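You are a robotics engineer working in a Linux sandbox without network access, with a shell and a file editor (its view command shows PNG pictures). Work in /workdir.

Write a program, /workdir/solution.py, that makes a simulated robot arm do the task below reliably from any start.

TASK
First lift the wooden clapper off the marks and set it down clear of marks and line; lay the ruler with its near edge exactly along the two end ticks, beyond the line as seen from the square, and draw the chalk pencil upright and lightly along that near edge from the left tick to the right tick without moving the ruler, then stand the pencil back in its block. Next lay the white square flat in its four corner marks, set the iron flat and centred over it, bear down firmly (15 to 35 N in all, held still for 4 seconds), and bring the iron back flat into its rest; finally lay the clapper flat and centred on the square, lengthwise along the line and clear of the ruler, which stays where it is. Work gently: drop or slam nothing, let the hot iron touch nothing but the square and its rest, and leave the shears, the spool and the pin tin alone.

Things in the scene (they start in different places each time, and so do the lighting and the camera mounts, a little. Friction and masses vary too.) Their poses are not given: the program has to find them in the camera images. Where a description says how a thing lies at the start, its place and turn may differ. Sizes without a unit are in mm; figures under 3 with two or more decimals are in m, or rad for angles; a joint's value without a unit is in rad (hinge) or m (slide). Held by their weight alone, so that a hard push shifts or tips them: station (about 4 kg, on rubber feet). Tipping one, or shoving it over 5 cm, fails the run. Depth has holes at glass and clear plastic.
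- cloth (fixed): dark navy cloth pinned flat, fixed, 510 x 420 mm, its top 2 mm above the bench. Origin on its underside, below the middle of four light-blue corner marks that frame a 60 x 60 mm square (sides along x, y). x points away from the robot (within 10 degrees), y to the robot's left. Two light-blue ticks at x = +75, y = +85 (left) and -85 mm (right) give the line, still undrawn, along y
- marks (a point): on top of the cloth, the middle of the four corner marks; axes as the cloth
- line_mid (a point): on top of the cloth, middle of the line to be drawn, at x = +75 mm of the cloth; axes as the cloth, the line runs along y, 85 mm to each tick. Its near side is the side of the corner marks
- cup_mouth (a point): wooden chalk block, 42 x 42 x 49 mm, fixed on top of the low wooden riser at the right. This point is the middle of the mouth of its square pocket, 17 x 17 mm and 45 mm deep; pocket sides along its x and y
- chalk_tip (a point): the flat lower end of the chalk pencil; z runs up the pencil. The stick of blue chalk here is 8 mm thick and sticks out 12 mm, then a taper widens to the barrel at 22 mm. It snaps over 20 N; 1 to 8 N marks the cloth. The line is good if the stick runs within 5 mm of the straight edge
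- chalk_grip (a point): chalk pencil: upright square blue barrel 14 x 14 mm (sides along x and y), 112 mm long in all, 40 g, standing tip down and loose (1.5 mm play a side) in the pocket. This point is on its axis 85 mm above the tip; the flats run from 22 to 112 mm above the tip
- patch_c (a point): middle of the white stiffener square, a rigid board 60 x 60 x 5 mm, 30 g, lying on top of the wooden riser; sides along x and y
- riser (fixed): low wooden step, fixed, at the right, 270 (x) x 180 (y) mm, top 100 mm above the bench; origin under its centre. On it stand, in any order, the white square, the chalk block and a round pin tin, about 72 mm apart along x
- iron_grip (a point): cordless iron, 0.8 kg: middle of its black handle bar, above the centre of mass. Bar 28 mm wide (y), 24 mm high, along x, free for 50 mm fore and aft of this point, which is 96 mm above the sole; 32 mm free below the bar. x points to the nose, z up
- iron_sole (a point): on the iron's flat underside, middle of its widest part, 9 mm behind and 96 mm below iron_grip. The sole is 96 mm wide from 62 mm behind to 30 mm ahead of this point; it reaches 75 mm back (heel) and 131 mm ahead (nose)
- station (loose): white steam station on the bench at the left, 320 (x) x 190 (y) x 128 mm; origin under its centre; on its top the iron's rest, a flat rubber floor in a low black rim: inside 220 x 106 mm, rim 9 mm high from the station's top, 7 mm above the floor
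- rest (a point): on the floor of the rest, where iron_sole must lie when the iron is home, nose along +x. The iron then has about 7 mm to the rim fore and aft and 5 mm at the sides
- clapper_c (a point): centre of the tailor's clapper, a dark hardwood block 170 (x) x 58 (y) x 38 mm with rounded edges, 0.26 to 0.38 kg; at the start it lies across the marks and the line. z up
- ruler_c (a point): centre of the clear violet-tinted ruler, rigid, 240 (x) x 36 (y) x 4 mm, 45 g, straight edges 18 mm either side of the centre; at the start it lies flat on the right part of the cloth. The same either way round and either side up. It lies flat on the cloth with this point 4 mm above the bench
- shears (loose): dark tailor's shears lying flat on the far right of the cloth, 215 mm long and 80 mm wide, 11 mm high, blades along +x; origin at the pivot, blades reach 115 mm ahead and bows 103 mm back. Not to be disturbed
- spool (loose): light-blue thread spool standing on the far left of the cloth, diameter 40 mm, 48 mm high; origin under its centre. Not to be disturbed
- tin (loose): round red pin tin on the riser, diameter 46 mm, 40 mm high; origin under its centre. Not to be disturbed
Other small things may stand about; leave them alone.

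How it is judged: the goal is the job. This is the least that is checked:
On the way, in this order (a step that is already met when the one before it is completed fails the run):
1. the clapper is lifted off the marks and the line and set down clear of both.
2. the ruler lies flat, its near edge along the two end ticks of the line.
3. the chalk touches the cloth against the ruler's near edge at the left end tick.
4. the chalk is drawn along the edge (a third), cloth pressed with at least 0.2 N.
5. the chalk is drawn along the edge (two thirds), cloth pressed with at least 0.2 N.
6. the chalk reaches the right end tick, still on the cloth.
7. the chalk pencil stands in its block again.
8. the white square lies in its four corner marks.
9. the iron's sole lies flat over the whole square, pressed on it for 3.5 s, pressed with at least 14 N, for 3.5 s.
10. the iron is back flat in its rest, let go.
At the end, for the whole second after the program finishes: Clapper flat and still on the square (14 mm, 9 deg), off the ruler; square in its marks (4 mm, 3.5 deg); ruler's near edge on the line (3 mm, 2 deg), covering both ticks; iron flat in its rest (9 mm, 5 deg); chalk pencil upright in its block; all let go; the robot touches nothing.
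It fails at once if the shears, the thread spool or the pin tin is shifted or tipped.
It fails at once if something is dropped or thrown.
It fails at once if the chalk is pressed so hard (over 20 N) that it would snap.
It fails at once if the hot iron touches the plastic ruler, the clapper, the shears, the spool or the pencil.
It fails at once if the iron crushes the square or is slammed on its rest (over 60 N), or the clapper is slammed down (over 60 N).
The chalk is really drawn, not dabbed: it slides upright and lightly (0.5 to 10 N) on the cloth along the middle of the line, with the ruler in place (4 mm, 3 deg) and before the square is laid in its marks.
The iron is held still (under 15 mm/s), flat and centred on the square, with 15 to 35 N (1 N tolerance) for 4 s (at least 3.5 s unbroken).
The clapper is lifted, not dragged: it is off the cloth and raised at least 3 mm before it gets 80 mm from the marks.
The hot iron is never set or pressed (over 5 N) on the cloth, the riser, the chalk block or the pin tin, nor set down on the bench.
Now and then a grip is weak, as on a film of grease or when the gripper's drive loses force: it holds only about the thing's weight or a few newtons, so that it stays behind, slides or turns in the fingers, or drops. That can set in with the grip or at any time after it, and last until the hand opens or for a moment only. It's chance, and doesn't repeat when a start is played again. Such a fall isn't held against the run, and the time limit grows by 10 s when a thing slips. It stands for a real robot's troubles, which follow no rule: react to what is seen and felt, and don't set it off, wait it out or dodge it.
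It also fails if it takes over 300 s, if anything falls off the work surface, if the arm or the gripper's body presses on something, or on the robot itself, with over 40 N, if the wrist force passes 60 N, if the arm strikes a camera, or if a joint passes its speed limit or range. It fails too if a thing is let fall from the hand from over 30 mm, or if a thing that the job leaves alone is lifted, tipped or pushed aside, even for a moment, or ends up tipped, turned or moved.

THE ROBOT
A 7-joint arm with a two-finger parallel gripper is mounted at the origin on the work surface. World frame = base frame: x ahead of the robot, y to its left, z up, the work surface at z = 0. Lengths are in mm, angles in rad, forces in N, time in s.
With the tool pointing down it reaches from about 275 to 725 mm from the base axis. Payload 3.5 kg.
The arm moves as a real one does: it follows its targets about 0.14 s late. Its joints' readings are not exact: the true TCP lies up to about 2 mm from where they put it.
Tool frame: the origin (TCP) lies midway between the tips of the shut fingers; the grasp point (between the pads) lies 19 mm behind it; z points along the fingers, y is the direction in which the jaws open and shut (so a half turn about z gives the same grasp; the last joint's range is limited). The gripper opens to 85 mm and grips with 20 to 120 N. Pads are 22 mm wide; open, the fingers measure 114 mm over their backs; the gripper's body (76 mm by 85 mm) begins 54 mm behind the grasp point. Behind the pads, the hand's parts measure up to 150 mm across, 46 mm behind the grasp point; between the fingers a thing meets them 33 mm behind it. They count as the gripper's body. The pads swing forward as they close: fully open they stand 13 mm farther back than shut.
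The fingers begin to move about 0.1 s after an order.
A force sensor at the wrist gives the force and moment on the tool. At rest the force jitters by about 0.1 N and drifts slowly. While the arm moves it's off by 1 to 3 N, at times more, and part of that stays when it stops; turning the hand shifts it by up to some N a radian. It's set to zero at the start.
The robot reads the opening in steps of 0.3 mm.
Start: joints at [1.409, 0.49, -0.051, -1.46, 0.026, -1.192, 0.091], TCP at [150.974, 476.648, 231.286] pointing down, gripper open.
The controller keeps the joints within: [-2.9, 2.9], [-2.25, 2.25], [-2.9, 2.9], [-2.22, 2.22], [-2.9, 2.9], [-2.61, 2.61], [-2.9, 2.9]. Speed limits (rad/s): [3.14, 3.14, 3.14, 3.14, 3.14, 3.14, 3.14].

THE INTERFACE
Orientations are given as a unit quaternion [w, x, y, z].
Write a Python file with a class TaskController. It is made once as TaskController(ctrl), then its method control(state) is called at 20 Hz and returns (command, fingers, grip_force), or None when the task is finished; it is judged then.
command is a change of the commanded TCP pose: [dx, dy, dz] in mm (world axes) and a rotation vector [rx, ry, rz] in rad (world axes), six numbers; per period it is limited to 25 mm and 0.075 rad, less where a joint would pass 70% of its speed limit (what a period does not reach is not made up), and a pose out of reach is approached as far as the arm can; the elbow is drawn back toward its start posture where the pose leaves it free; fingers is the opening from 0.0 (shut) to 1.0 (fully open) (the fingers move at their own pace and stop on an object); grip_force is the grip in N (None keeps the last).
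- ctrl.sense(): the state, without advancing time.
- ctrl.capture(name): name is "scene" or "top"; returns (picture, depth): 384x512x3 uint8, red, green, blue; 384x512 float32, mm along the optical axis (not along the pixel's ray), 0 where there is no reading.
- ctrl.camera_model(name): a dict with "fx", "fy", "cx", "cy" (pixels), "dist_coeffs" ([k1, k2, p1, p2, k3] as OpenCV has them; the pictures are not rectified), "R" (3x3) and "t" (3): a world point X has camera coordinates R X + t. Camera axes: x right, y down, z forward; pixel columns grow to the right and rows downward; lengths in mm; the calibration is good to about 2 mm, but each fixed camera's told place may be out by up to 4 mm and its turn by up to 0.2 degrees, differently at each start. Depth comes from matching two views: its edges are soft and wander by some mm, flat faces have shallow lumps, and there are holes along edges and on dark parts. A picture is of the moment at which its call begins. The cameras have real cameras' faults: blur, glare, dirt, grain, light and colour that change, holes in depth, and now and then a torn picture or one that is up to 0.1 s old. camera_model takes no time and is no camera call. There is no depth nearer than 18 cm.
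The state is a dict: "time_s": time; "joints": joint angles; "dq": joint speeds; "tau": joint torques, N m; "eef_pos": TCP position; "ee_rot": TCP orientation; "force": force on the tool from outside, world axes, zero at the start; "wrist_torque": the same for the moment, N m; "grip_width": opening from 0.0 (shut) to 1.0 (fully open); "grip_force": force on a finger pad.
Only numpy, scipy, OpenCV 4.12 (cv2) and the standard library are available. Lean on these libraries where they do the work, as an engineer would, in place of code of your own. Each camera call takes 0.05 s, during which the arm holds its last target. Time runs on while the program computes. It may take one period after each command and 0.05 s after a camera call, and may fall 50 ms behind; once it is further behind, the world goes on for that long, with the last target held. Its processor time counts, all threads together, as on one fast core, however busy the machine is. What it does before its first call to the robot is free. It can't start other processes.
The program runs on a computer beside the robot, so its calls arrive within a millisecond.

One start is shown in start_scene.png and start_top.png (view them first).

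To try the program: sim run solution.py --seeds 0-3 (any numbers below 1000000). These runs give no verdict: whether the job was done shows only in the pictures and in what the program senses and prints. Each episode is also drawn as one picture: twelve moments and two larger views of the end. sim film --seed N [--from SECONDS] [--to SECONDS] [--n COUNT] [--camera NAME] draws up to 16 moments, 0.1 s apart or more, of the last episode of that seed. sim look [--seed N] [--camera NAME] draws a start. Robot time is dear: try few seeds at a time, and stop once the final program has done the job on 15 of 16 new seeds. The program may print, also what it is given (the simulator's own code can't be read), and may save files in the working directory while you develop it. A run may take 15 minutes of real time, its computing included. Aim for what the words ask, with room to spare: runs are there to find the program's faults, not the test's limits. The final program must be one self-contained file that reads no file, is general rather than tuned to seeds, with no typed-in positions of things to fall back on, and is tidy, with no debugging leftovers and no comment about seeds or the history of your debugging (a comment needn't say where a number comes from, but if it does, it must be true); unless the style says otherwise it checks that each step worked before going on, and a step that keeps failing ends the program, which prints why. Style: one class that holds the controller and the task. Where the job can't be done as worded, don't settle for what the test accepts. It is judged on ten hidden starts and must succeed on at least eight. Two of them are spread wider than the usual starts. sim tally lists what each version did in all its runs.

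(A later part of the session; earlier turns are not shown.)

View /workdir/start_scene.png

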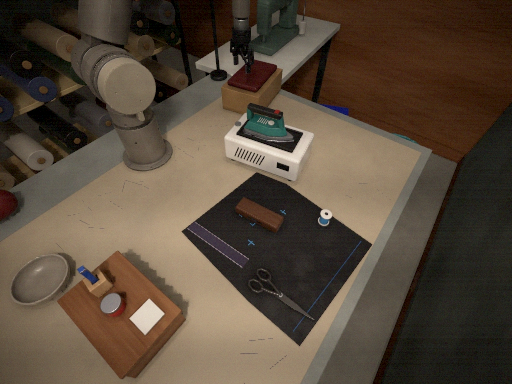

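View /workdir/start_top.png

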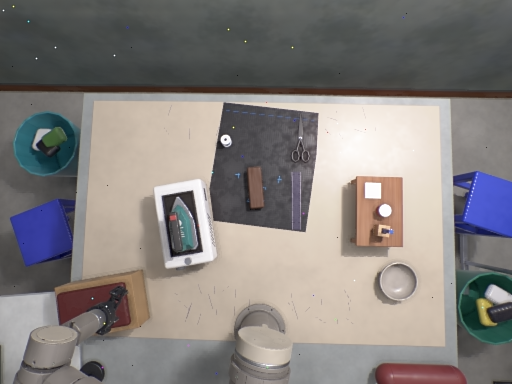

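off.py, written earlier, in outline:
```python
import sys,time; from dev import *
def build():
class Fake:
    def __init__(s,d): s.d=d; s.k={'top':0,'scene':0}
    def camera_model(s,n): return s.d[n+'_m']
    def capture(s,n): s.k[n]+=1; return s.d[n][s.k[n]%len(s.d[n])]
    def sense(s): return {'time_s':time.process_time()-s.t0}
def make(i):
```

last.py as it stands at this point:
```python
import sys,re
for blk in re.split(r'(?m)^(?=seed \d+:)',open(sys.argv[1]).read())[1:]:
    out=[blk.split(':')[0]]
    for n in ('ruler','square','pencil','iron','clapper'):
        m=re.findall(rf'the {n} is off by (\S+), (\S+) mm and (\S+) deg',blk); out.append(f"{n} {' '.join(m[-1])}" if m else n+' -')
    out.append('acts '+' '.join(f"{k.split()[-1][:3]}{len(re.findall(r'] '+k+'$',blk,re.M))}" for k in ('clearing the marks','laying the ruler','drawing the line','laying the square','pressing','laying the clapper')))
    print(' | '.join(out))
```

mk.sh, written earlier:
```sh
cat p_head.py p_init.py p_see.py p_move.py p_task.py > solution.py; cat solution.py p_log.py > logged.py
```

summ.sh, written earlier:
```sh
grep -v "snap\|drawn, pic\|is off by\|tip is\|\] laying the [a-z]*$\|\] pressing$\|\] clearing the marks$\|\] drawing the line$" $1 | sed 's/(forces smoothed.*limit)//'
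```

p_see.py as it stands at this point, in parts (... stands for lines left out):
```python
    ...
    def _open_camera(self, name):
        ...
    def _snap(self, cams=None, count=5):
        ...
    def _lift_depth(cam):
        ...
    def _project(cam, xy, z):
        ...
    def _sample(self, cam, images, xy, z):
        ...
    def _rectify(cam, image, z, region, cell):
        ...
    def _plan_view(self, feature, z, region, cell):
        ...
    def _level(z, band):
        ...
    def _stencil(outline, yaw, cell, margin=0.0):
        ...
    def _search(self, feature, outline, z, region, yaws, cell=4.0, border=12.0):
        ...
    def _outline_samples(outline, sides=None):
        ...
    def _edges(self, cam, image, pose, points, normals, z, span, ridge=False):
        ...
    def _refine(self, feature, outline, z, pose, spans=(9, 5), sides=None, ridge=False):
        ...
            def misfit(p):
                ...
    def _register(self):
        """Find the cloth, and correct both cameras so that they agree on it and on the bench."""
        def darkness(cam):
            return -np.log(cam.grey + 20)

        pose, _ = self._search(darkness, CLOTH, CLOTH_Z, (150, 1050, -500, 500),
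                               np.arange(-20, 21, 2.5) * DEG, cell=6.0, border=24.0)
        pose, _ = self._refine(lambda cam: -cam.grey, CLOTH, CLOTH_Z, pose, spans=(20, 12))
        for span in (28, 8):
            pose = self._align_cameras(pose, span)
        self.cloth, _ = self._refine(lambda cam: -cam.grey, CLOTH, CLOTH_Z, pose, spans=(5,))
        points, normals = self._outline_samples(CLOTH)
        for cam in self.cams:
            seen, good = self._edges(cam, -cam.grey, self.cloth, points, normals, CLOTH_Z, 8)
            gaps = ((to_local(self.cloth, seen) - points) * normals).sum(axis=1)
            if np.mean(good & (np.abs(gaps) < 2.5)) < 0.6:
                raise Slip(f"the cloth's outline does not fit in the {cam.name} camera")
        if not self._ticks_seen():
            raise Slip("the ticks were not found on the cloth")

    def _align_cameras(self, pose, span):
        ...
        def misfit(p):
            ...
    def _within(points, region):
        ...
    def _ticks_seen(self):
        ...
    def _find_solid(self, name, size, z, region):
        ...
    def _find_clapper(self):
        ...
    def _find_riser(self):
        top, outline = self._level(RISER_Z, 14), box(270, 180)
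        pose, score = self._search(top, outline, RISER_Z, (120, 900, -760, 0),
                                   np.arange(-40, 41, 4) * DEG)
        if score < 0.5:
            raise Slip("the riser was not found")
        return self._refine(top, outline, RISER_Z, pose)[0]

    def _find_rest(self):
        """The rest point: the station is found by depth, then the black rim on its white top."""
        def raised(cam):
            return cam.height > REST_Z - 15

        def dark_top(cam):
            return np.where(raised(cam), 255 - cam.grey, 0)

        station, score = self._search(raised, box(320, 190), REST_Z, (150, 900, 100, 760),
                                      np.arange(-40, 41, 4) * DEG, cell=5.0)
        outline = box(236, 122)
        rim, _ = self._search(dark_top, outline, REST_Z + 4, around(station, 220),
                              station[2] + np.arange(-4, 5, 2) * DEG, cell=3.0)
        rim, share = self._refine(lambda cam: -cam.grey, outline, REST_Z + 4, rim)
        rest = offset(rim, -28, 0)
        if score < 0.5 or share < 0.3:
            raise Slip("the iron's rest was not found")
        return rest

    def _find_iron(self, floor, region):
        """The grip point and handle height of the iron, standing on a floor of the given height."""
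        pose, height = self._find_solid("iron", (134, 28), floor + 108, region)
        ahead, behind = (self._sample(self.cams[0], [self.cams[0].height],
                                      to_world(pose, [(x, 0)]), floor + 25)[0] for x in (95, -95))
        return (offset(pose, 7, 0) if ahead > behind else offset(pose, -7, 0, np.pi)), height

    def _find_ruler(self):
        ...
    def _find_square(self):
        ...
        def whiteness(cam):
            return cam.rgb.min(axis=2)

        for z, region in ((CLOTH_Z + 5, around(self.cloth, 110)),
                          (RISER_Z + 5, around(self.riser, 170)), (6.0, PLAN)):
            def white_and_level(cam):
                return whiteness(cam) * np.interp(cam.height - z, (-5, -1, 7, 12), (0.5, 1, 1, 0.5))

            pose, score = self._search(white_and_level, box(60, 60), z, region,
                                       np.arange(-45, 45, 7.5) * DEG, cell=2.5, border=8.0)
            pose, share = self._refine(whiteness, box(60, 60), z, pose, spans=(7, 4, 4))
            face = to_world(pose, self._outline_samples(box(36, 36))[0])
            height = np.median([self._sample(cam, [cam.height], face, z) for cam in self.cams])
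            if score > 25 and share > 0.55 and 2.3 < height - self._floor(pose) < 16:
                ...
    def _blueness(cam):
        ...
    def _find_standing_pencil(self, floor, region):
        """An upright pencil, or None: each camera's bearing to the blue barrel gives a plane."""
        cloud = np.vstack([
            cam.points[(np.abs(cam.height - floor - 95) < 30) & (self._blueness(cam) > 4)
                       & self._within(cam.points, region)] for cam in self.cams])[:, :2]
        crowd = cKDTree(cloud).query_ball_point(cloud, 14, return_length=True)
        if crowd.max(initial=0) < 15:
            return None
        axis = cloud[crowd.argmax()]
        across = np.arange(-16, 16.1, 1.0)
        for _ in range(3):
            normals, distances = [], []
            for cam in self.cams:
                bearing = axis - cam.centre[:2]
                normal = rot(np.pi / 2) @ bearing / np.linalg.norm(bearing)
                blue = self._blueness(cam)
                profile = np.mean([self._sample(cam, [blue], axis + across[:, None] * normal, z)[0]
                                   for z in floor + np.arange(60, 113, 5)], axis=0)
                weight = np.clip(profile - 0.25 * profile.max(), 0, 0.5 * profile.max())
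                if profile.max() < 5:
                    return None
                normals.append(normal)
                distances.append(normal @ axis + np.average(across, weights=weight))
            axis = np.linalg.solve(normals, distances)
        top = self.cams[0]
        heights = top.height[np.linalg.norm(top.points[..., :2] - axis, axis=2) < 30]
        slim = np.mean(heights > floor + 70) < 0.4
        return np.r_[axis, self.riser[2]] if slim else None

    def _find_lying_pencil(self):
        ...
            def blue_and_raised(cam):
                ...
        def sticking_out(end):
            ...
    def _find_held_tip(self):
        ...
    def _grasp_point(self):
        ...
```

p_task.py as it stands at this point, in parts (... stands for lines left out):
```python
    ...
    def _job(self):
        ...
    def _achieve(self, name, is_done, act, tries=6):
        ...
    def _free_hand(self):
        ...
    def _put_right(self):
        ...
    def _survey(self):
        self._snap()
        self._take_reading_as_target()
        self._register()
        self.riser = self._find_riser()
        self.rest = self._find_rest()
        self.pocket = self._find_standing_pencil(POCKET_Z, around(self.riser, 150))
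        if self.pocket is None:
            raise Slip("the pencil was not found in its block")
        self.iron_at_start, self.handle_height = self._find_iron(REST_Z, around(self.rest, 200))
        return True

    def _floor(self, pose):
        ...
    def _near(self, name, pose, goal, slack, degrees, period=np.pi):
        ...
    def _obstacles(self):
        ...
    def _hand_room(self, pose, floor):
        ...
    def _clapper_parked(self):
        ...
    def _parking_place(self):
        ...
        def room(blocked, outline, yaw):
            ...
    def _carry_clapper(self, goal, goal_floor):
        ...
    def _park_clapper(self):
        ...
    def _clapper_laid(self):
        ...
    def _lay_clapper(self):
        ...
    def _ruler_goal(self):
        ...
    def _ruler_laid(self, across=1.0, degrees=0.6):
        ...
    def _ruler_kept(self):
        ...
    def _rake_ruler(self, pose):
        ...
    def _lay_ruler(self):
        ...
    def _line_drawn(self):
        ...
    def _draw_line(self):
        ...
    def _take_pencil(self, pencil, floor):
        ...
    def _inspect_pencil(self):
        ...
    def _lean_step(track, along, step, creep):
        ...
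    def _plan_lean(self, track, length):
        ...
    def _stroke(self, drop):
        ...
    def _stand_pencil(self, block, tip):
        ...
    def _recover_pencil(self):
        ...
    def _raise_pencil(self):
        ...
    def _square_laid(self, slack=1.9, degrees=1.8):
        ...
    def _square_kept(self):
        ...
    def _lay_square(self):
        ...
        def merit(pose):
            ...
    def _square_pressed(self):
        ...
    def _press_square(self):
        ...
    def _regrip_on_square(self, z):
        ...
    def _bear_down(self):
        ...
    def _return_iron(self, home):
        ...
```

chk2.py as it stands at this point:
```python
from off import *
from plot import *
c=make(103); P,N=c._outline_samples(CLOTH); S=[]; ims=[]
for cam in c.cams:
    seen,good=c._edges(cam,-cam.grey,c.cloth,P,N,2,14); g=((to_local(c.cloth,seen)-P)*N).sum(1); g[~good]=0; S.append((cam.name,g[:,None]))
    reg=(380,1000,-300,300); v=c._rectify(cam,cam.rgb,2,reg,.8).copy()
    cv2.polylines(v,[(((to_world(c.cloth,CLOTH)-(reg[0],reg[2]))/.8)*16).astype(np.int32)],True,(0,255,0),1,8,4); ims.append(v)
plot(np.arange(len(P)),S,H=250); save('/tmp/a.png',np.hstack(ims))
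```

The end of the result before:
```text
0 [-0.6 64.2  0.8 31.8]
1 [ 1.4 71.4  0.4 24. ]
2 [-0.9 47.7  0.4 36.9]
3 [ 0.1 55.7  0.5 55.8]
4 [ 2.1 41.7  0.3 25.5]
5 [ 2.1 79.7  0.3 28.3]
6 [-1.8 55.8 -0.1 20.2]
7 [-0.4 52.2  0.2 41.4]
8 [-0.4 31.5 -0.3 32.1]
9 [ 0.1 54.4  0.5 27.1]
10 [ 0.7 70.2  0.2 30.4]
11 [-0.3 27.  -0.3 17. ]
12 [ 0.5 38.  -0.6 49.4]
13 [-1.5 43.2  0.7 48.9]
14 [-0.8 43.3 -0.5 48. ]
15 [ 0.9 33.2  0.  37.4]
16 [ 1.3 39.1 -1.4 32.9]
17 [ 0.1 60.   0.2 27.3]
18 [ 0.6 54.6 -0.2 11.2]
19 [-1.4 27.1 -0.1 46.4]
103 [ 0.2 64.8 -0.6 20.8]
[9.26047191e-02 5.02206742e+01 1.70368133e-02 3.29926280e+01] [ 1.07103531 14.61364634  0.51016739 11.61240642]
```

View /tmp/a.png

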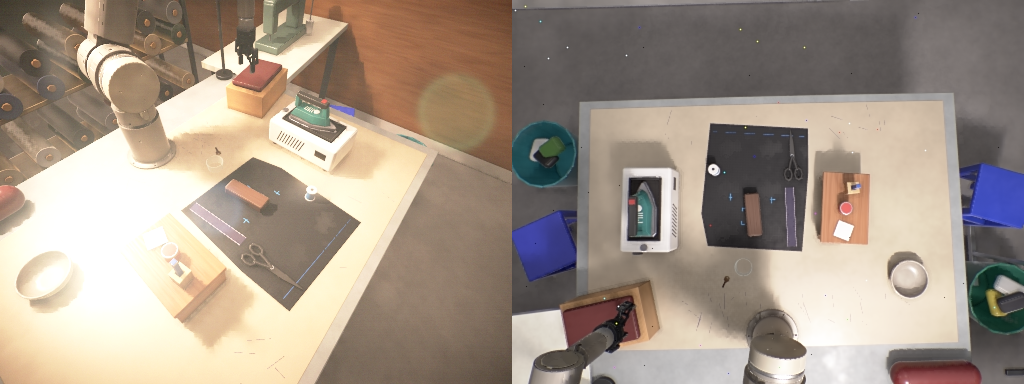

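```bash
cd /workdir && python3 - <<'E'
s=open('p_see.py').read()
def sub(a,b):
    global s; assert s.count(a)==1,a; s=s.replace(a,b)
sub('''        """An upright pencil, or None: each camera's bearing to the blue barrel gives a plane."""''',
'''        """An upright pencil, or None: each camera's bearing to the barrel gives a plane.

        The barrel shows by its colour and, where glare washes that out, by its height.
        """''')
sub("if crowd.max(initial=0) < 15:","if crowd.max(initial=0) < 10:")
sub('''                blue = self._blueness(cam)
                profile = np.mean([self._sample(cam, [blue], axis + across[:, None] * normal, z)[0]
''','''                barrel = self._blueness(cam) + np.interp(cam.height - floor, (50, 75), (0, 20))
                strip = axis + across[:, None] * normal
                profile = np.mean([self._sample(cam, [barrel], strip, z)[0]
''')
open('p_see.py','w').write(s)
E
sh mk.sh; cat > chk6.py <<'E'
from off import *
rng=np.random.default_rng(1); V,U=np.mgrid[:384,:512]
def see(d):
    c=TaskController.__new__(TaskController); c.ctrl=Fake(d); c.ctrl.t0=0
    c.cams=[c._open_camera(n) for n in ('top','scene')]; c._snap(); r={}
    def t(n,f):
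        try: r[n]=f()
        except Failure as e: r[n]=None; print('     FAIL',n,e)
    t('reg',c._register); r['cloth']=c.cloth; c.riser=c._find_riser()
    t('rest',c._find_rest); t('pen',lambda:c._find_standing_pencil(104,around(c.riser,150))); t('rul',c._find_ruler); t('sq',c._find_square)
    return c,r
for i in [203,103]+list(range(20)):
    c0,r0=see(load(i))
    if i==203: print(r0)
    for k in range(3):
        d=load(i); j=rng.integers(2); n=('top','scene')[j]; where=('cloth','rest','sq')[k]
        u,v=c0._project(c0.cams[j],r0[where][:2],50)+rng.normal(size=2)*40
        g=(190*np.exp(-((U-u)**2+(V-v)**2)/2/75**2))[...,None]*np.array([1,.95,.85])
        d[n]=[(np.clip(a+g,0,255).astype(np.uint8),b) for a,b in d[n]]
        c,r=see(d); e={m:None if r[m] is None else round(float(np.linalg.norm(to_local(r['cloth'],r[m][:2])-to_local(r0['cloth'],r0[m][:2]))),1) for m in ('rest','pen','rul','sq')}
        e['cloth']=round(float(np.linalg.norm(r['cloth'][:2]-r0['cloth'][:2])),1)
        print(i,n,where,e,'<<<' if any(x is None or x>2 for x in e.values()) else '')
E
python3 chk6.py
```

```text
{'reg': None, 'cloth': array([ 4.78661113e+02,  7.81922686e+01, -7.82337953e-02]), 'rest': array([ 4.87710053e+02,  4.61607821e+02, -1.81106622e-02]), 'pen': array([ 5.76315540e+02, -3.08563841e+02, -7.42698877e-02]), 'rul': array([ 4.74396136e+02, -8.79319039e+01,  1.96536034e-02]), 'sq': array([ 4.18341941e+02, -2.78592476e+02, -3.97080762e-01])}
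203 top cloth {'rest': 0.5, 'pen': 0.6, 'rul': 0.2, 'sq': 0.0, 'cloth': 0.4} 
     FAIL reg the cloth's outline does not fit in the scene camera
     FAIL sq the square was not found
203 scene rest {'rest': 0.4, 'pen': 0.4, 'rul': 0.4, 'sq': None, 'cloth': 0.2} <<<
     FAIL sq the square was not found
203 scene sq {'rest': 0.3, 'pen': 0.1, 'rul': 0.3, 'sq': None, 'cloth': 0.0} <<<
103 top cloth {'rest': 0.9, 'pen': 1.2, 'rul': 0.5, 'sq': 0.4, 'cloth': 0.7} 
103 scene rest {'rest': 0.5, 'pen': 0.1, 'rul': 0.3, 'sq': 0.2, 'cloth': 0.0} 
103 scene sq {'rest': 0.2, 'pen': 0.3, 'rul': 0.3, 'sq': 0.3, 'cloth': 0.2} 
0 top cloth {'rest': 0.3, 'pen': 0.5, 'rul': 0.4, 'sq': 0.3, 'cloth': 0.3} 
0 top rest {'rest': 0.9, 'pen': 0.0, 'rul': 0.0, 'sq': 0.0, 'cloth': 0.0} 
0 top sq {'rest': 0.8, 'pen': 0.4, 'rul': 0.3, 'sq': 0.1, 'cloth': 0.5} 
1 scene cloth {'rest': 0.4, 'pen': 0.1, 'rul': 0.1, 'sq': 0.1, 'cloth': 0.0} 
1 top rest {'rest': 0.7, 'pen': 0.3, 'rul': 0.2, 'sq': 0.3, 'cloth': 0.2} 
1 scene sq {'rest': 0.1, 'pen': 0.2, 'rul': 0.1, 'sq': 0.2, 'cloth': 0.1} 
2 top cloth {'rest': 0.4, 'pen': 0.2, 'rul': 0.4, 'sq': 0.5, 'cloth': 0.5} 
2 top rest {'rest': 0.4, 'pen': 1.2, 'rul': 0.6, 'sq': 0.5, 'cloth': 0.6} 
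2 top sq {'rest': 0.5, 'pen': 0.0, 'rul': 0.3, 'sq': 0.3, 'cloth': 0.2} 
3 top cloth {'rest': 0.5, 'pen': 0.2, 'rul': 0.1, 'sq': 0.1, 'cloth': 0.1} 
3 scene rest {'rest': 0.1, 'pen': 0.0, 'rul': 0.1, 'sq': 0.1, 'cloth': 0.0} 
3 scene sq {'rest': 0.1, 'pen': 0.7, 'rul': 0.1, 'sq': 0.2, 'cloth': 0.0} 
4 scene cloth {'rest': 0.8, 'pen': 0.2, 'rul': 0.4, 'sq': 0.6, 'cloth': 0.1} 
4 scene rest {'rest': 0.2, 'pen': 0.9, 'rul': 0.4, 'sq': 0.5, 'cloth': 0.5} 
4 scene sq {'rest': 0.2, 'pen': 0.3, 'rul': 0.1, 'sq': 0.1, 'cloth': 0.0} 
5 scene cloth {'rest': 0.7, 'pen': 0.2, 'rul': 0.3, 'sq': 0.5, 'cloth': 0.2} 
5 top rest {'rest': 0.5, 'pen': 0.5, 'rul': 0.4, 'sq': 0.7, 'cloth': 0.5} 
5 scene sq {'rest': 0.1, 'pen': 0.2, 'rul': 0.0, 'sq': 0.1, 'cloth': 0.0} 
6 scene cloth {'rest': 0.6, 'pen': 0.4, 'rul': 0.2, 'sq': 0.4, 'cloth': 0.2} 
6 top rest {'rest': 0.5, 'pen': 0.0, 'rul': 0.0, 'sq': 0.0, 'cloth': 0.0} 
6 top sq {'rest': 0.2, 'pen': 0.4, 'rul': 0.1, 'sq': 0.1, 'cloth': 0.1} 
7 top cloth {'rest': 0.8, 'pen': 0.5, 'rul': 0.3, 'sq': 0.3, 'cloth': 0.4} 
7 top rest {'rest': 1.0, 'pen': 0.1, 'rul': 0.3, 'sq': 0.4, 'cloth': 0.4} 
7 top sq {'rest': 0.4, 'pen': 0.1, 'rul': 0.2, 'sq': 0.1, 'cloth': 0.3} 
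8 top cloth {'rest': 0.3, 'pen': 0.7, 'rul': 0.3, 'sq': 0.4, 'cloth': 0.2} 
8 scene rest {'rest': 0.2, 'pen': 0.2, 'rul': 0.3, 'sq': 0.1, 'cloth': 0.1} 
8 top sq {'rest': 0.1, 'pen': 0.1, 'rul': 0.0, 'sq': 0.3, 'cloth': 0.1} 
9 top cloth {'rest': 1.0, 'pen': 0.9, 'rul': 0.4, 'sq': 0.5, 'cloth': 0.4} 
9 scene rest {'rest': 0.7, 'pen': 0.4, 'rul': 0.2, 'sq': 0.3, 'cloth': 0.1} 
9 scene sq {'rest': 0.2, 'pen': 0.6, 'rul': 0.2, 'sq': 0.3, 'cloth': 0.2} 
10 scene cloth {'rest': 0.1, 'pen': 0.1, 'rul': 0.1, 'sq': 0.2, 'cloth': 0.1} 
10 top rest {'rest': 0.5, 'pen': 0.2, 'rul': 0.1, 'sq': 0.2, 'cloth': 0.2} 
10 scene sq {'rest': 0.1, 'pen': 0.3, 'rul': 0.1, 'sq': 0.1, 'cloth': 0.0} 
     FAIL reg the cloth's outline does not fit in the top camera
11 top cloth {'rest': 1.3, 'pen': 0.2, 'rul': 0.3, 'sq': 0.4, 'cloth': 0.4} 
     FAIL reg the cloth's outline does not fit in the top camera
11 top rest {'rest': 1.7, 'pen': 0.3, 'rul': 0.5, 'sq': 0.6, 'cloth': 0.6} 
     FAIL sq the square was not found
11 top sq {'rest': 0.3, 'pen': 0.0, 'rul': 0.1, 'sq': None, 'cloth': 0.3} <<<
12 scene cloth {'rest': 0.6, 'pen': 0.5, 'rul': 0.2, 'sq': 0.6, 'cloth': 0.3} 
12 scene rest {'rest': 0.3, 'pen': 0.6, 'rul': 0.2, 'sq': 0.3, 'cloth': 0.3} 
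     FAIL sq the square was not found
12 top sq {'rest': 0.6, 'pen': 0.8, 'rul': 0.2, 'sq': None, 'cloth': 0.4} <<<
13 top cloth {'rest': 0.6, 'pen': 0.7, 'rul': 0.4, 'sq': 0.1, 'cloth': 0.4} 
13 top rest {'rest': 0.8, 'pen': 0.1, 'rul': 0.0, 'sq': 0.1, 'cloth': 0.1} 
13 top sq {'rest': 0.6, 'pen': 0.5, 'rul': 0.3, 'sq': 0.1, 'cloth': 0.3} 
14 top cloth {'rest': 0.7, 'pen': 0.6, 'rul': 0.4, 'sq': 0.2, 'cloth': 0.3} 
14 scene rest {'rest': 0.0, 'pen': 0.3, 'rul': 0.2, 'sq': 0.2, 'cloth': 0.2} 
14 top sq {'rest': 0.8, 'pen': 0.4, 'rul': 0.4, 'sq': 0.2, 'cloth': 0.4} 
15 top cloth {'rest': 1.0, 'pen': 0.2, 'rul': 0.2, 'sq': 0.3, 'cloth': 0.4} 
15 scene rest {'rest': 0.2, 'pen': 0.0, 'rul': 0.0, 'sq': 0.0, 'cloth': 0.0} 
15 scene sq {'rest': 0.2, 'pen': 0.2, 'rul': 0.1, 'sq': 0.1, 'cloth': 0.0} 
16 scene cloth {'rest': 0.5, 'pen': 0.3, 'rul': 0.2, 'sq': 0.3, 'cloth': 0.2} 
16 scene rest {'rest': 0.3, 'pen': 0.0, 'rul': 0.0, 'sq': 0.0, 'cloth': 0.0} 
16 top sq {'rest': 0.1, 'pen': 0.9, 'rul': 0.0, 'sq': 0.1, 'cloth': 0.0} 
17 top cloth {'rest': 1.1, 'pen': 1.1, 'rul': 0.8, 'sq': 0.7, 'cloth': 0.5} 
17 scene rest {'rest': 0.5, 'pen': 0.2, 'rul': 0.1, 'sq': 0.2, 'cloth': 0.1} 
17 top sq {'rest': 0.5, 'pen': 0.2, 'rul': 0.2, 'sq': 0.1, 'cloth': 0.3} 
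18 top cloth {'rest': 1.8, 'pen': 0.3, 'rul': 0.3, 'sq': 0.0, 'cloth': 0.5} 
18 top rest {'rest': 51.4, 'pen': 0.0, 'rul': 0.1, 'sq': 0.1, 'cloth': 0.1} <<<
18 scene sq {'rest': 0.2, 'pen': 0.1, 'rul': 0.1, 'sq': 0.1, 'cloth': 0.0} 
19 top cloth {'rest': 1.6, 'pen': 0.5, 'rul': 0.2, 'sq': 0.3, 'cloth': 0.3} 
19 scene rest {'rest': 0.4, 'pen': 0.4, 'rul': 0.3, 'sq': 0.3, 'cloth': 0.1} 
19 scene sq {'rest': 0.2, 'pen': 0.3, 'rul': 0.2, 'sq': 0.3, 'cloth': 0.2}
```

```bash
cd /workdir && python3 - <<'E'
s=open('p_see.py').read()
def sub(a,b):
    global s; assert s.count(a)==1,a; s=s.replace(a,b)
sub("self.cloth, points, normals, CLOTH_Z, 8)","self.cloth, points, normals, CLOTH_Z, 14)")
sub("if np.mean(good & (np.abs(gaps) < 2.5)) < 0.6:","if good.mean() < 0.25 or np.mean(np.abs(gaps[good]) < 3) < 0.7:")
a=s.index('    def _find_rest(self):'); b=s.index('    def _find_iron(')
s=s[:a]+'''    def _find_station(self):
        pose, score = self._search(lambda cam: cam.height > REST_Z - 15, box(320, 190), REST_Z,
                                   (150, 900, 100, 760), np.arange(-40, 41, 4) * DEG, cell=5.0)
        if score < 0.5:
            raise Slip("the station was not found")
        return pose

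    def _find_rest(self, iron):
        """The rest point, from the black rim about the iron that stands in it."""
        rim, share = self._refine(lambda cam: -cam.grey, box(236, 122), REST_Z + 4,
                                  offset(iron, 19, 0), spans=(14, 9, 5))
        if share < 0.2:
            raise Slip("the iron's rest was not found")
        return offset(rim, -28, 0)

'''+s[b:]
sub("if score > 25 and share > 0.55 and","if score > 15 and share > 0.38 and")
open('p_see.py','w').write(s)
s=open('p_task.py').read()
sub('''        self.rest = self._find_rest()
''','')
sub('''        self.iron_at_start, self.handle_height = self._find_iron(REST_Z, around(self.rest, 200))
''','''        station = around(self._find_station(), 220)
        self.iron_at_start, self.handle_height = self._find_iron(REST_Z, station)
        self.rest = self._find_rest(self.iron_at_start)
''')
open('p_task.py','w').write(s)
E
sh mk.sh; sed -i "s/t('rest',c._find_rest);/t('rest',lambda:c._find_rest(c._find_iron(130,around(c._find_station(),220))[0]));/" chk6.py; python3 chk6.py | grep -A1 "FAIL\|<<<"
cat > chk7.py <<'E'
from off import *
old={}; exec(open('data/sol_v14.py').read(),old)
for i in [203,103]+list(range(20)):
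    c=make(i); ir=c._find_iron(130,around(c._find_station(),220))[0]; r=c._find_rest(ir); r0=old['TaskController']._find_rest(c); c.riser=c._find_riser()
    W=lambda cam: cam.rgb.min(2); o=[]
    for z,region in ((7,around(c.cloth,110)),(105,around(c.riser,170)),(6.,PLAN)):
        p,sc=c._search(lambda cam:W(cam)*np.interp(cam.height-z,(-5,-1,7,12),(.5,1,1,.5)),box(60,60),z,region,np.arange(-45,45,7.5)*DEG,cell=2.5,border=8.)
        p,sh=c._refine(W,box(60,60),z,p,spans=(7,4,4)); f=to_world(p,c._outline_samples(box(36,36))[0]); h=np.median([c._sample(cam,[cam.height],f,z) for cam in c.cams])-c._floor(p)
        o.append(f'{sc:5.0f} {sh:.2f} {h:5.1f}')
    print(i,'rest diff',(r-r0).round(2),' | '.join(o))
for k in range(10):
    c=replay(18788,k); W=lambda cam: cam.rgb.min(2); z=7
    p,sc=c._search(lambda cam:W(cam)*np.interp(cam.height-z,(-5,-1,7,12),(.5,1,1,.5)),box(60,60),z,around(c.cloth,110),np.arange(-45,45,7.5)*DEG,cell=2.5,border=8.)
    p,sh=c._refine(W,box(60,60),z,p,spans=(7,4,4)); f=to_world(p,c._outline_samples(box(36,36))[0]); h=np.median([c._sample(cam,[cam.height],f,z) for cam in c.cams])-c._floor(p)
    print(k,round(c.state['time_s']),f'{sc:5.0f} {sh:.2f} {h:5.1f}')
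E
python3 chk7.py
```

```text
18 top cloth {'rest': 2.1, 'pen': 0.3, 'rul': 0.3, 'sq': 0.0, 'cloth': 0.5} <<<
18 top rest {'rest': 0.9, 'pen': 0.0, 'rul': 0.1, 'sq': 0.1, 'cloth': 0.1} 
203 rest diff [-0.  0. -0.]     8 0.19  28.6 |   125 0.97   4.4 |    43 0.34   7.0
103 rest diff [ 0.  0. -0.]     6 0.36  -0.1 |   150 0.91   4.8 |    38 0.24   7.0
0 rest diff [ 0.01 -0.   -0.  ]     6 0.14  35.2 |   151 1.00   4.7 |    26 0.00 128.2
1 rest diff [0.   0.01 0.  ]     7 0.03  36.5 |   143 1.00   4.2 |    27 0.30   6.8
2 rest diff [ 0.  0. -0.]     8 0.09  37.2 |   138 1.00   4.1 |    30 0.09 126.3
3 rest diff [0. 0. 0.]     8 0.04  36.6 |   127 0.88   4.9 |    25 0.11 127.7
4 rest diff [ 0. -0.  0.]     7 0.15  34.2 |   142 0.95   4.9 |    36 0.40   6.0
5 rest diff [ 0.01 -0.   -0.  ]     9 0.02  36.3 |   137 0.86   4.4 |    30 0.28  18.5
6 rest diff [ 0.01 -0.    0.  ]     6 0.07  37.3 |   142 0.97   4.4 |    25 0.00   4.4
7 rest diff [ 0.  0. -0.]     4 0.28   1.8 |   123 1.00   4.2 |    24 0.00   1.4
8 rest diff [ 0.    0.01 -0.  ]     6 0.47   0.1 |   117 0.86   5.3 |    28 0.00   5.3
9 rest diff [-0.    0.02 -0.  ]    10 0.38  -0.5 |   147 1.00   4.3 |    28 0.32   7.0
10 rest diff [-0.    0.01 -0.  ]     8 0.08  35.0 |   129 0.89   4.9 |    29 0.17   9.1
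11 rest diff [ 0.    0.03 -0.  ]     8 0.04  36.9 |   132 0.99   4.4 |    36 0.22   6.6
12 rest diff [ 0.  0. -0.]     5 0.00  36.5 |   140 1.00   3.5 |    36 0.29   7.5
13 rest diff [ 0.  0. -0.]     9 0.11  36.4 |   134 0.90   4.1 |    28 0.42   1.5
14 rest diff [-0.    0.03 -0.  ]     5 0.05  37.0 |   145 1.00   4.4 |    33 0.16  11.2
15 rest diff [ 0.01 -0.02  0.  ]     4 0.05  36.6 |   134 1.00   4.9 |    24 0.17   2.9
16 rest diff [-0.    0.01 -0.  ]     5 0.35   0.2 |   139 1.00   4.6 |    34 0.20   9.1
17 rest diff [ 0. -0.  0.]    11 0.04  37.0 |   107 0.88   3.8 |    27 0.06 126.9
18 rest diff [-0.  0. -0.]     6 0.06  36.2 |   121 1.00   4.4 |    33 0.24   6.2
19 rest diff [-0.01  0.02 -0.  ]     5 0.03  36.8 |   152 1.00   4.8 |    28 0.14  12.9
0 1     6 0.36   0.3
1 22     8 0.51   0.5
2 36     8 0.38   0.3
3 88    10 0.50  -2.0
4 112    10 0.34  -2.0
5 128     9 0.46  -1.9
6 130    11 0.49  -1.7
7 150   154 1.00   5.0
8 187   153 1.00   5.0
9 205    10 0.03  42.5
```

```bash
cd /workdir && sed -i 's/if score > 15 and share > 0.38/if score > 25 and share > 0.38/' p_see.py && sh mk.sh && python3 chk6.py | grep -A1 "FAIL\|<<<"; awk 'length>100' solution.py; sim run solution.py --seeds 203,300-306 > data/final_c.txt; sh summ.sh data/final_c.txt; python3 last.py data/final_c.txt
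```

```text
18 top cloth {'rest': 2.1, 'pen': 0.3, 'rul': 0.3, 'sq': 0.0, 'cloth': 0.5} <<<
18 top rest {'rest': 0.9, 'pen': 0.0, 'rul': 0.1, 'sq': 0.1, 'cloth': 0.1} 
seed 203: ran (194.99 s, 2.94 s of it while the program computed)
  peaks : {'wrist_N': 23.18, 'joint_speed': 0.5}
  printed:
    [ 75.4 s] drew 172 mm with 3.2 to 5.6 N
    [125.1 s] the grip on the square is slack
    [155.6 s] pressed for 4.2 s with 19.5 to 29.8 N
    [193.4 s] done
seed 300: ran (176.98 s, 2.93 s of it while the program computed)
  peaks : {'wrist_N': 23.37, 'joint_speed': 0.55}
  printed:
    [ 74.8 s] drew 172 mm with 3.3 to 5.5 N
    [138.8 s] pressed for 4.2 s with 19.8 to 30.4 N
    [175.4 s] done
seed 301: ran (190.07 s, 3.02 s of it while the program computed)
  peaks : {'wrist_N': 21.15, 'joint_speed': 0.53}
  printed:
    [ 74.3 s] drew 172 mm with 3.5 to 5.4 N
    [155.8 s] pressed for 4.2 s with 20.3 to 27.8 N
    [188.5 s] done
seed 302: ran (182.48 s, 2.88 s of it while the program computed)
  peaks : {'wrist_N': 23.33, 'joint_speed': 0.55}
  printed:
    [ 74.9 s] drew 172 mm with 3.3 to 5.2 N
    [144.6 s] pressed for 4.2 s with 19.3 to 30.2 N
    [180.9 s] done
seed 303: ran (192.98 s, 2.98 s of it while the program computed)
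  peaks : {'wrist_N': 22.11, 'joint_speed': 0.56}
  printed:
    [ 76.5 s] drew 172 mm with 3.2 to 5.3 N
    [156.2 s] pressed for 4.2 s with 19.0 to 29.0 N
    [191.4 s] done
seed 304: ran (185.19 s, 2.99 s of it while the program computed)
  peaks : {'wrist_N': 21.41, 'joint_speed': 0.43}
  printed:
    [ 30.6 s] the grip on the ruler is slack
    [ 77.1 s] drew 172 mm with 2.9 to 5.2 N
    [110.9 s] the grip on the square is slack
    [146.3 s] pressed for 4.2 s with 19.4 to 28.5 N
    [183.6 s] done
seed 305: ran (182.86 s, 2.96 s of it while the program computed)
  peaks : {'wrist_N': 23.32, 'joint_speed': 0.55}
  printed:
    [ 75.7 s] drew 172 mm with 3.2 to 5.0 N
    [144.5 s] pressed for 4.2 s with 20.0 to 30.0 N
    [181.3 s] done
seed 306: ran (210.92 s, 3.22 s of it while the program computed)
  peaks : {'wrist_N': 22.02, 'joint_speed': 0.54}
  printed:
    [ 89.1 s] drew 172 mm with 3.5 to 5.1 N
    [121.5 s] the grip on the square is slack
    [172.6 s] pressed for 4.2 s with 19.4 to 29.1 N
    [209.3 s] done
8 run
seed 203 | ruler -1.7 -0.0 0.0 | square 0.1 0.2 0.1 | pencil -0.0 0.3 0.0 | iron -0.8 -0.6 -0.9 | clapper -0.9 -0.6 0.4 | acts mar1 rul1 lin1 squ2 pre1 cla1
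seed 300 | ruler -1.7 -0.2 -0.1 | square 0.3 -1.3 -0.4 | pencil 0.5 0.1 0.0 | iron 3.0 0.5 -0.6 | clapper -5.3 -1.9 1.5 | acts mar1 rul1 lin1 squ1 pre1 cla1
seed 301 | ruler -2.1 -0.5 -0.0 | square -0.2 0.4 -0.1 | pencil -0.5 -0.0 0.0 | iron -0.1 -0.5 -0.1 | clapper -1.7 1.3 1.0 | acts mar1 rul1 lin1 squ2 pre1 cla1
seed 302 | ruler 0.1 -0.4 0.1 | square 1.3 -0.8 -0.8 | pencil 0.1 -0.5 0.0 | iron -2.3 -3.4 0.5 | clapper -1.2 -1.4 -0.4 | acts mar1 rul1 lin1 squ1 pre1 cla1
seed 303 | ruler -0.1 -0.4 -0.0 | square -0.5 0.2 -0.2 | pencil -0.8 0.3 0.0 | iron -0.7 -1.0 -0.1 | clapper -4.1 -1.3 -0.3 | acts mar1 rul1 lin1 squ2 pre1 cla1
seed 304 | ruler -1.3 -0.8 -0.0 | square 0.4 -1.5 0.6 | pencil 1.1 -0.0 0.0 | iron -0.0 -3.8 -0.2 | clapper -2.1 -0.8 0.4 | acts mar1 rul1 lin1 squ1 pre1 cla1
seed 305 | ruler 0.4 0.0 -0.2 | square 1.6 -0.1 -0.0 | pencil 0.6 -0.3 0.0 | iron -0.3 -3.9 -1.6 | clapper -5.4 -1.4 0.0 | acts mar1 rul1 lin1 squ1 pre1 cla1
seed 306 | ruler 0.1 0.3 -0.1 | square 0.1 -0.1 -0.1 | pencil 0.5 0.1 0.0 | iron 1.0 -2.7 -0.2 | clapper -0.6 -1.8 0.7 | acts mar1 rul2 lin1 squ2 pre1 cla1
```

```bash
cd /workdir && sim run solution.py --seeds 307-315 > data/final_d.txt; sh summ.sh data/final_d.txt; python3 last.py data/final_d.txt; sim tally | tail -8; grep drawn, data/final_[cd].txt
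```

```text
seed 307: ran (192.89 s, 3.14 s of it while the program computed)
  peaks : {'wrist_N': 23.27, 'joint_speed': 0.54}
  printed:
    [ 88.5 s] drew 172 mm with 3.3 to 5.3 N
    [154.6 s] pressed for 4.2 s with 19.4 to 30.3 N
    [191.3 s] done
seed 308: ran (231.61 s, 3.36 s of it while the program computed)
  peaks : {'wrist_N': 23.34, 'joint_speed': 0.55}
  printed:
    [ 32.1 s] laying the ruler: the ruler left the fingers
    [ 84.8 s] the grip on the pencil is slack
    [110.7 s] drew 172 mm with 3.4 to 5.4 N
    [193.7 s] pressed for 4.2 s with 20.0 to 30.4 N
    [230.0 s] done
seed 309: ran (192.48 s, 3.08 s of it while the program computed)
  peaks : {'wrist_N': 23.46, 'joint_speed': 0.49}
  printed:
    [ 91.3 s] drew 172 mm with 3.2 to 5.2 N
    [154.8 s] pressed for 4.2 s with 19.6 to 30.2 N
    [190.9 s] done
seed 310: ran (199.15 s, 3.0 s of it while the program computed)
  peaks : {'wrist_N': 24.02, 'joint_speed': 0.55}
  printed:
    [ 76.9 s] drew 172 mm with 3.1 to 5.6 N
    [129.8 s] the grip on the square is slack
    [161.2 s] pressed for 4.2 s with 19.5 to 28.1 N
    [197.6 s] done
seed 311: ran (180.1 s, 3.0 s of it while the program computed)
  peaks : {'wrist_N': 26.09, 'joint_speed': 0.55}
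  printed:
    [ 74.8 s] drew 172 mm with 3.4 to 5.4 N
    [142.6 s] pressed for 4.2 s with 19.8 to 28.2 N
    [178.5 s] done
seed 312: ran (208.14 s, 3.19 s of it while the program computed)
  peaks : {'wrist_N': 23.68, 'joint_speed': 0.45}
  printed:
    [ 88.0 s] drew 172 mm with 3.1 to 5.2 N
    [165.5 s] pressed for 4.2 s with 19.4 to 30.5 N
    [206.5 s] done
seed 313: ran (177.94 s, 2.99 s of it while the program computed)
  peaks : {'wrist_N': 22.06, 'joint_speed': 0.45}
  printed:
    [  8.6 s] the grip on the clapper is slack
    [ 74.9 s] drew 172 mm with 2.9 to 5.5 N
    [139.0 s] pressed for 4.2 s with 19.6 to 29.5 N
    [176.3 s] done
seed 314: ran (192.56 s, 3.01 s of it while the program computed)
  peaks : {'wrist_N': 24.02, 'joint_speed': 0.54}
  printed:
    [ 74.5 s] drew 172 mm with 3.1 to 5.3 N
    [157.2 s] pressed for 4.2 s with 19.1 to 30.7 N
    [191.0 s] done
seed 315: ran (198.66 s, 3.01 s of it while the program computed)
  peaks : {'wrist_N': 23.49, 'joint_speed': 0.54}
  printed:
    [ 74.1 s] drew 172 mm with 3.2 to 5.4 N
    [139.5 s] the grip on the iron is slack
    [157.5 s] pressed for 4.2 s with 19.4 to 30.0 N
    [197.1 s] done
9 run
seed 307 | ruler 0.0 -0.1 0.0 | square 0.4 -0.1 -0.3 | pencil 0.1 -0.2 0.0 | iron -1.5 -3.1 0.3 | clapper -2.0 -0.5 0.6 | acts mar1 rul2 lin1 squ1 pre1 cla1
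seed 308 | ruler 0.6 -0.7 -0.2 | square 0.0 -0.2 0.2 | pencil -0.2 -0.5 0.0 | iron 0.6 -2.0 -0.5 | clapper 1.4 0.5 -1.3 | acts mar1 rul3 lin1 squ2 pre1 cla1
seed 309 | ruler -1.1 -0.2 -0.1 | square 0.0 -1.4 -0.7 | pencil 0.5 0.3 0.0 | iron 4.1 -0.3 -1.1 | clapper -5.6 -0.3 1.2 | acts mar1 rul2 lin1 squ1 pre1 cla1
seed 310 | ruler -0.1 1.0 -0.0 | square -0.4 -1.6 -0.5 | pencil -0.1 -0.3 0.0 | iron 0.3 -3.0 -0.4 | clapper -4.9 -0.6 1.4 | acts mar1 rul1 lin1 squ2 pre1 cla1
seed 311 | ruler -0.4 -0.9 -0.0 | square 0.7 -1.4 -0.8 | pencil 0.0 0.1 0.0 | iron -2.0 -4.6 -1.1 | clapper -3.4 -1.6 1.9 | acts mar1 rul1 lin1 squ1 pre1 cla1
seed 312 | ruler 0.8 -0.5 -0.0 | square -0.1 0.3 -0.1 | pencil -1.2 0.3 0.0 | iron 1.6 -2.0 -1.1 | clapper 3.9 -0.8 0.3 | acts mar1 rul2 lin1 squ2 pre1 cla1
seed 313 | ruler -0.0 -0.7 -0.1 | square 1.5 -0.0 -0.5 | pencil 0.7 -0.3 0.0 | iron 0.4 -1.6 0.1 | clapper -0.5 -2.3 0.4 | acts mar1 rul1 lin1 squ1 pre1 cla1
seed 314 | ruler -4.7 -0.4 -0.0 | square -0.3 0.5 -0.3 | pencil -0.1 -0.3 0.0 | iron -0.0 -0.3 -0.2 | clapper 1.9 -0.7 -0.3 | acts mar1 rul1 lin1 squ2 pre1 cla1
seed 315 | ruler -0.4 -0.2 -0.1 | square -0.1 0.3 0.6 | pencil -1.2 0.6 0.0 | iron -1.8 -4.2 -2.0 | clapper -0.6 -1.3 -0.8 | acts mar1 rul1 lin1 squ2 pre1 cla1
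version 13, exp.py: 5 runs, on seeds 7,12,23,26-27; peak wrist force 8 N, highest fall 0 mm, largest shift of a thing to be left alone 0 mm
version 14, solution.py: 8 runs, on seeds 100-107; peak wrist force 24 N, highest fall 0 mm, largest shift of a thing to be left alone 0 mm
version 15, exp.py: 3 runs, on seeds 102,105,107; peak wrist force 8 N, highest fall 0 mm, largest shift of a thing to be left alone 0 mm
version 16, logged.py: 3 runs, on seeds 102-103,105; peak wrist force 24 N, highest fall 0 mm, largest shift of a thing to be left alone 0 mm
version 17, exp.py: 3 runs, on seeds 102,105,107; peak wrist force 14 N, highest fall 0 mm, largest shift of a thing to be left alone 0 mm
version 18, logged.py: 1 runs, on seeds 103; peak wrist force 23 N, highest fall 0 mm, largest shift of a thing to be left alone 0 mm
version 19, solution.py: 8 runs, on seeds 200-207; peak wrist force 25 N, highest fall 0 mm, largest shift of a thing to be left alone 0 mm
version 20, solution.py as it stands: 17 runs, on seeds 203,300-315; peak wrist force 26 N, highest fall 0 mm, largest shift of a thing to be left alone 0 mm
data/final_c.txt:seed 203 drawn, picture: /workdir/pics/film_96_203.png
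data/final_c.txt:seed 300 drawn, picture: /workdir/pics/film_96_300.png
data/final_c.txt:seed 301 drawn, picture: /workdir/pics/film_96_301.png
data/final_c.txt:seed 302 drawn, picture: /workdir/pics/film_96_302.png
data/final_c.txt:seed 303 drawn, picture: /workdir/pics/film_96_303.png
data/final_c.txt:seed 304 drawn, picture: /workdir/pics/film_96_304.png
data/final_c.txt:seed 305 drawn, picture: /workdir/pics/film_96_305.png
data/final_c.txt:seed 306 drawn, picture: /workdir/pics/film_96_306.png
data/final_d.txt:seed 307 drawn, picture: /workdir/pics/film_105_307.png
data/final_d.txt:seed 308 drawn, picture: /workdir/pics/film_105_308.png
data/final_d.txt:seed 309 drawn, picture: /workdir/pics/film_105_309.png
data/final_d.txt:seed 310 drawn, picture: /workdir/pics/film_105_310.png
data/final_d.txt:seed 311 drawn, picture: /workdir/pics/film_105_311.png
data/final_d.txt:seed 312 drawn, picture: /workdir/pics/film_105_312.png
data/final_d.txt:seed 313 drawn, picture: /workdir/pics/film_105_313.png
data/final_d.txt:seed 314 drawn, picture: /workdir/pics/film_105_314.png
data/final_d.txt:seed 315 drawn, picture: /workdir/pics/film_105_315.png
```

```bash
cd /workdir && python3 - <<'E'
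import cv2,glob,numpy as np
ims=[]
for s in range(300,316):
    a=cv2.imread(sorted(glob.glob(f'pics/film_*_{s}.png'))[-1]); t=cv2.resize(a[765:1035,130:490],(480,360),interpolation=cv2.INTER_CUBIC); cv2.putText(t,str(s),(5,22),0,.7,(0,255,255),2); ims.append(t)
cv2.imwrite('/tmp/a.png',np.vstack([np.hstack(ims[r*4:r*4+4]) for r in range(4)]))
E
grep -n -i "seed\|open(\|pickle\|debug" solution.py; grep -c "is slack" data/final_[cd].txt; python3 - <<'E'
import ast,re
s=open('/workdir/solution.py').read()
print([n.name for n in ast.walk(ast.parse(s)) if isinstance(n,ast.FunctionDef) and len(re.findall(r'\b'+n.name+r'\b',s))<2], len(s.splitlines()))
E
```

View /tmp/a.png

```text
data/final_c.txt:4
data/final_d.txt:4
['__init__'] 1274
```

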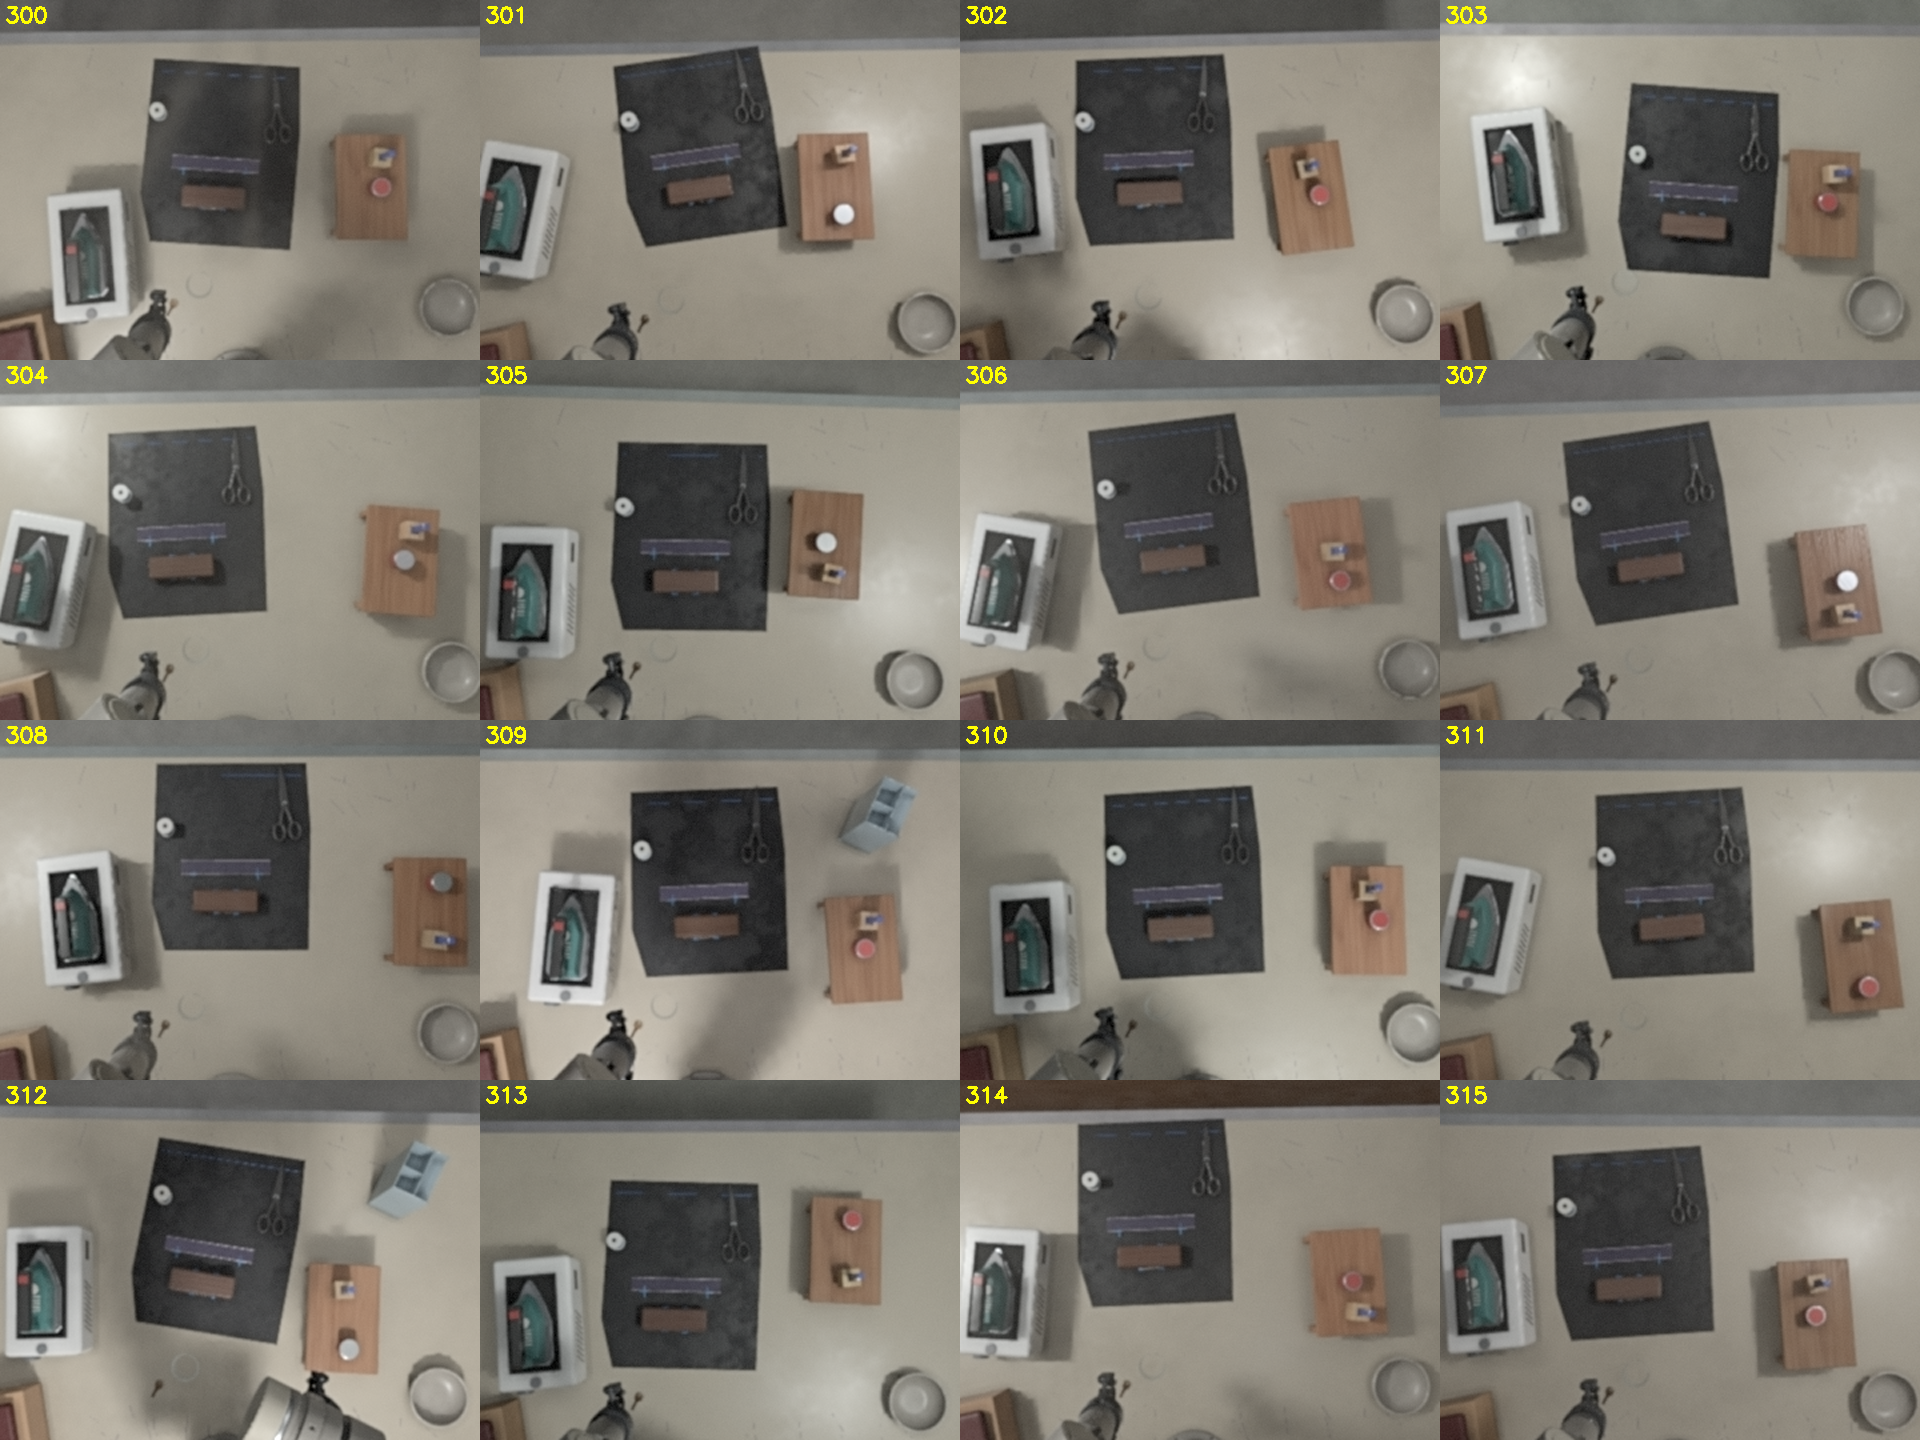

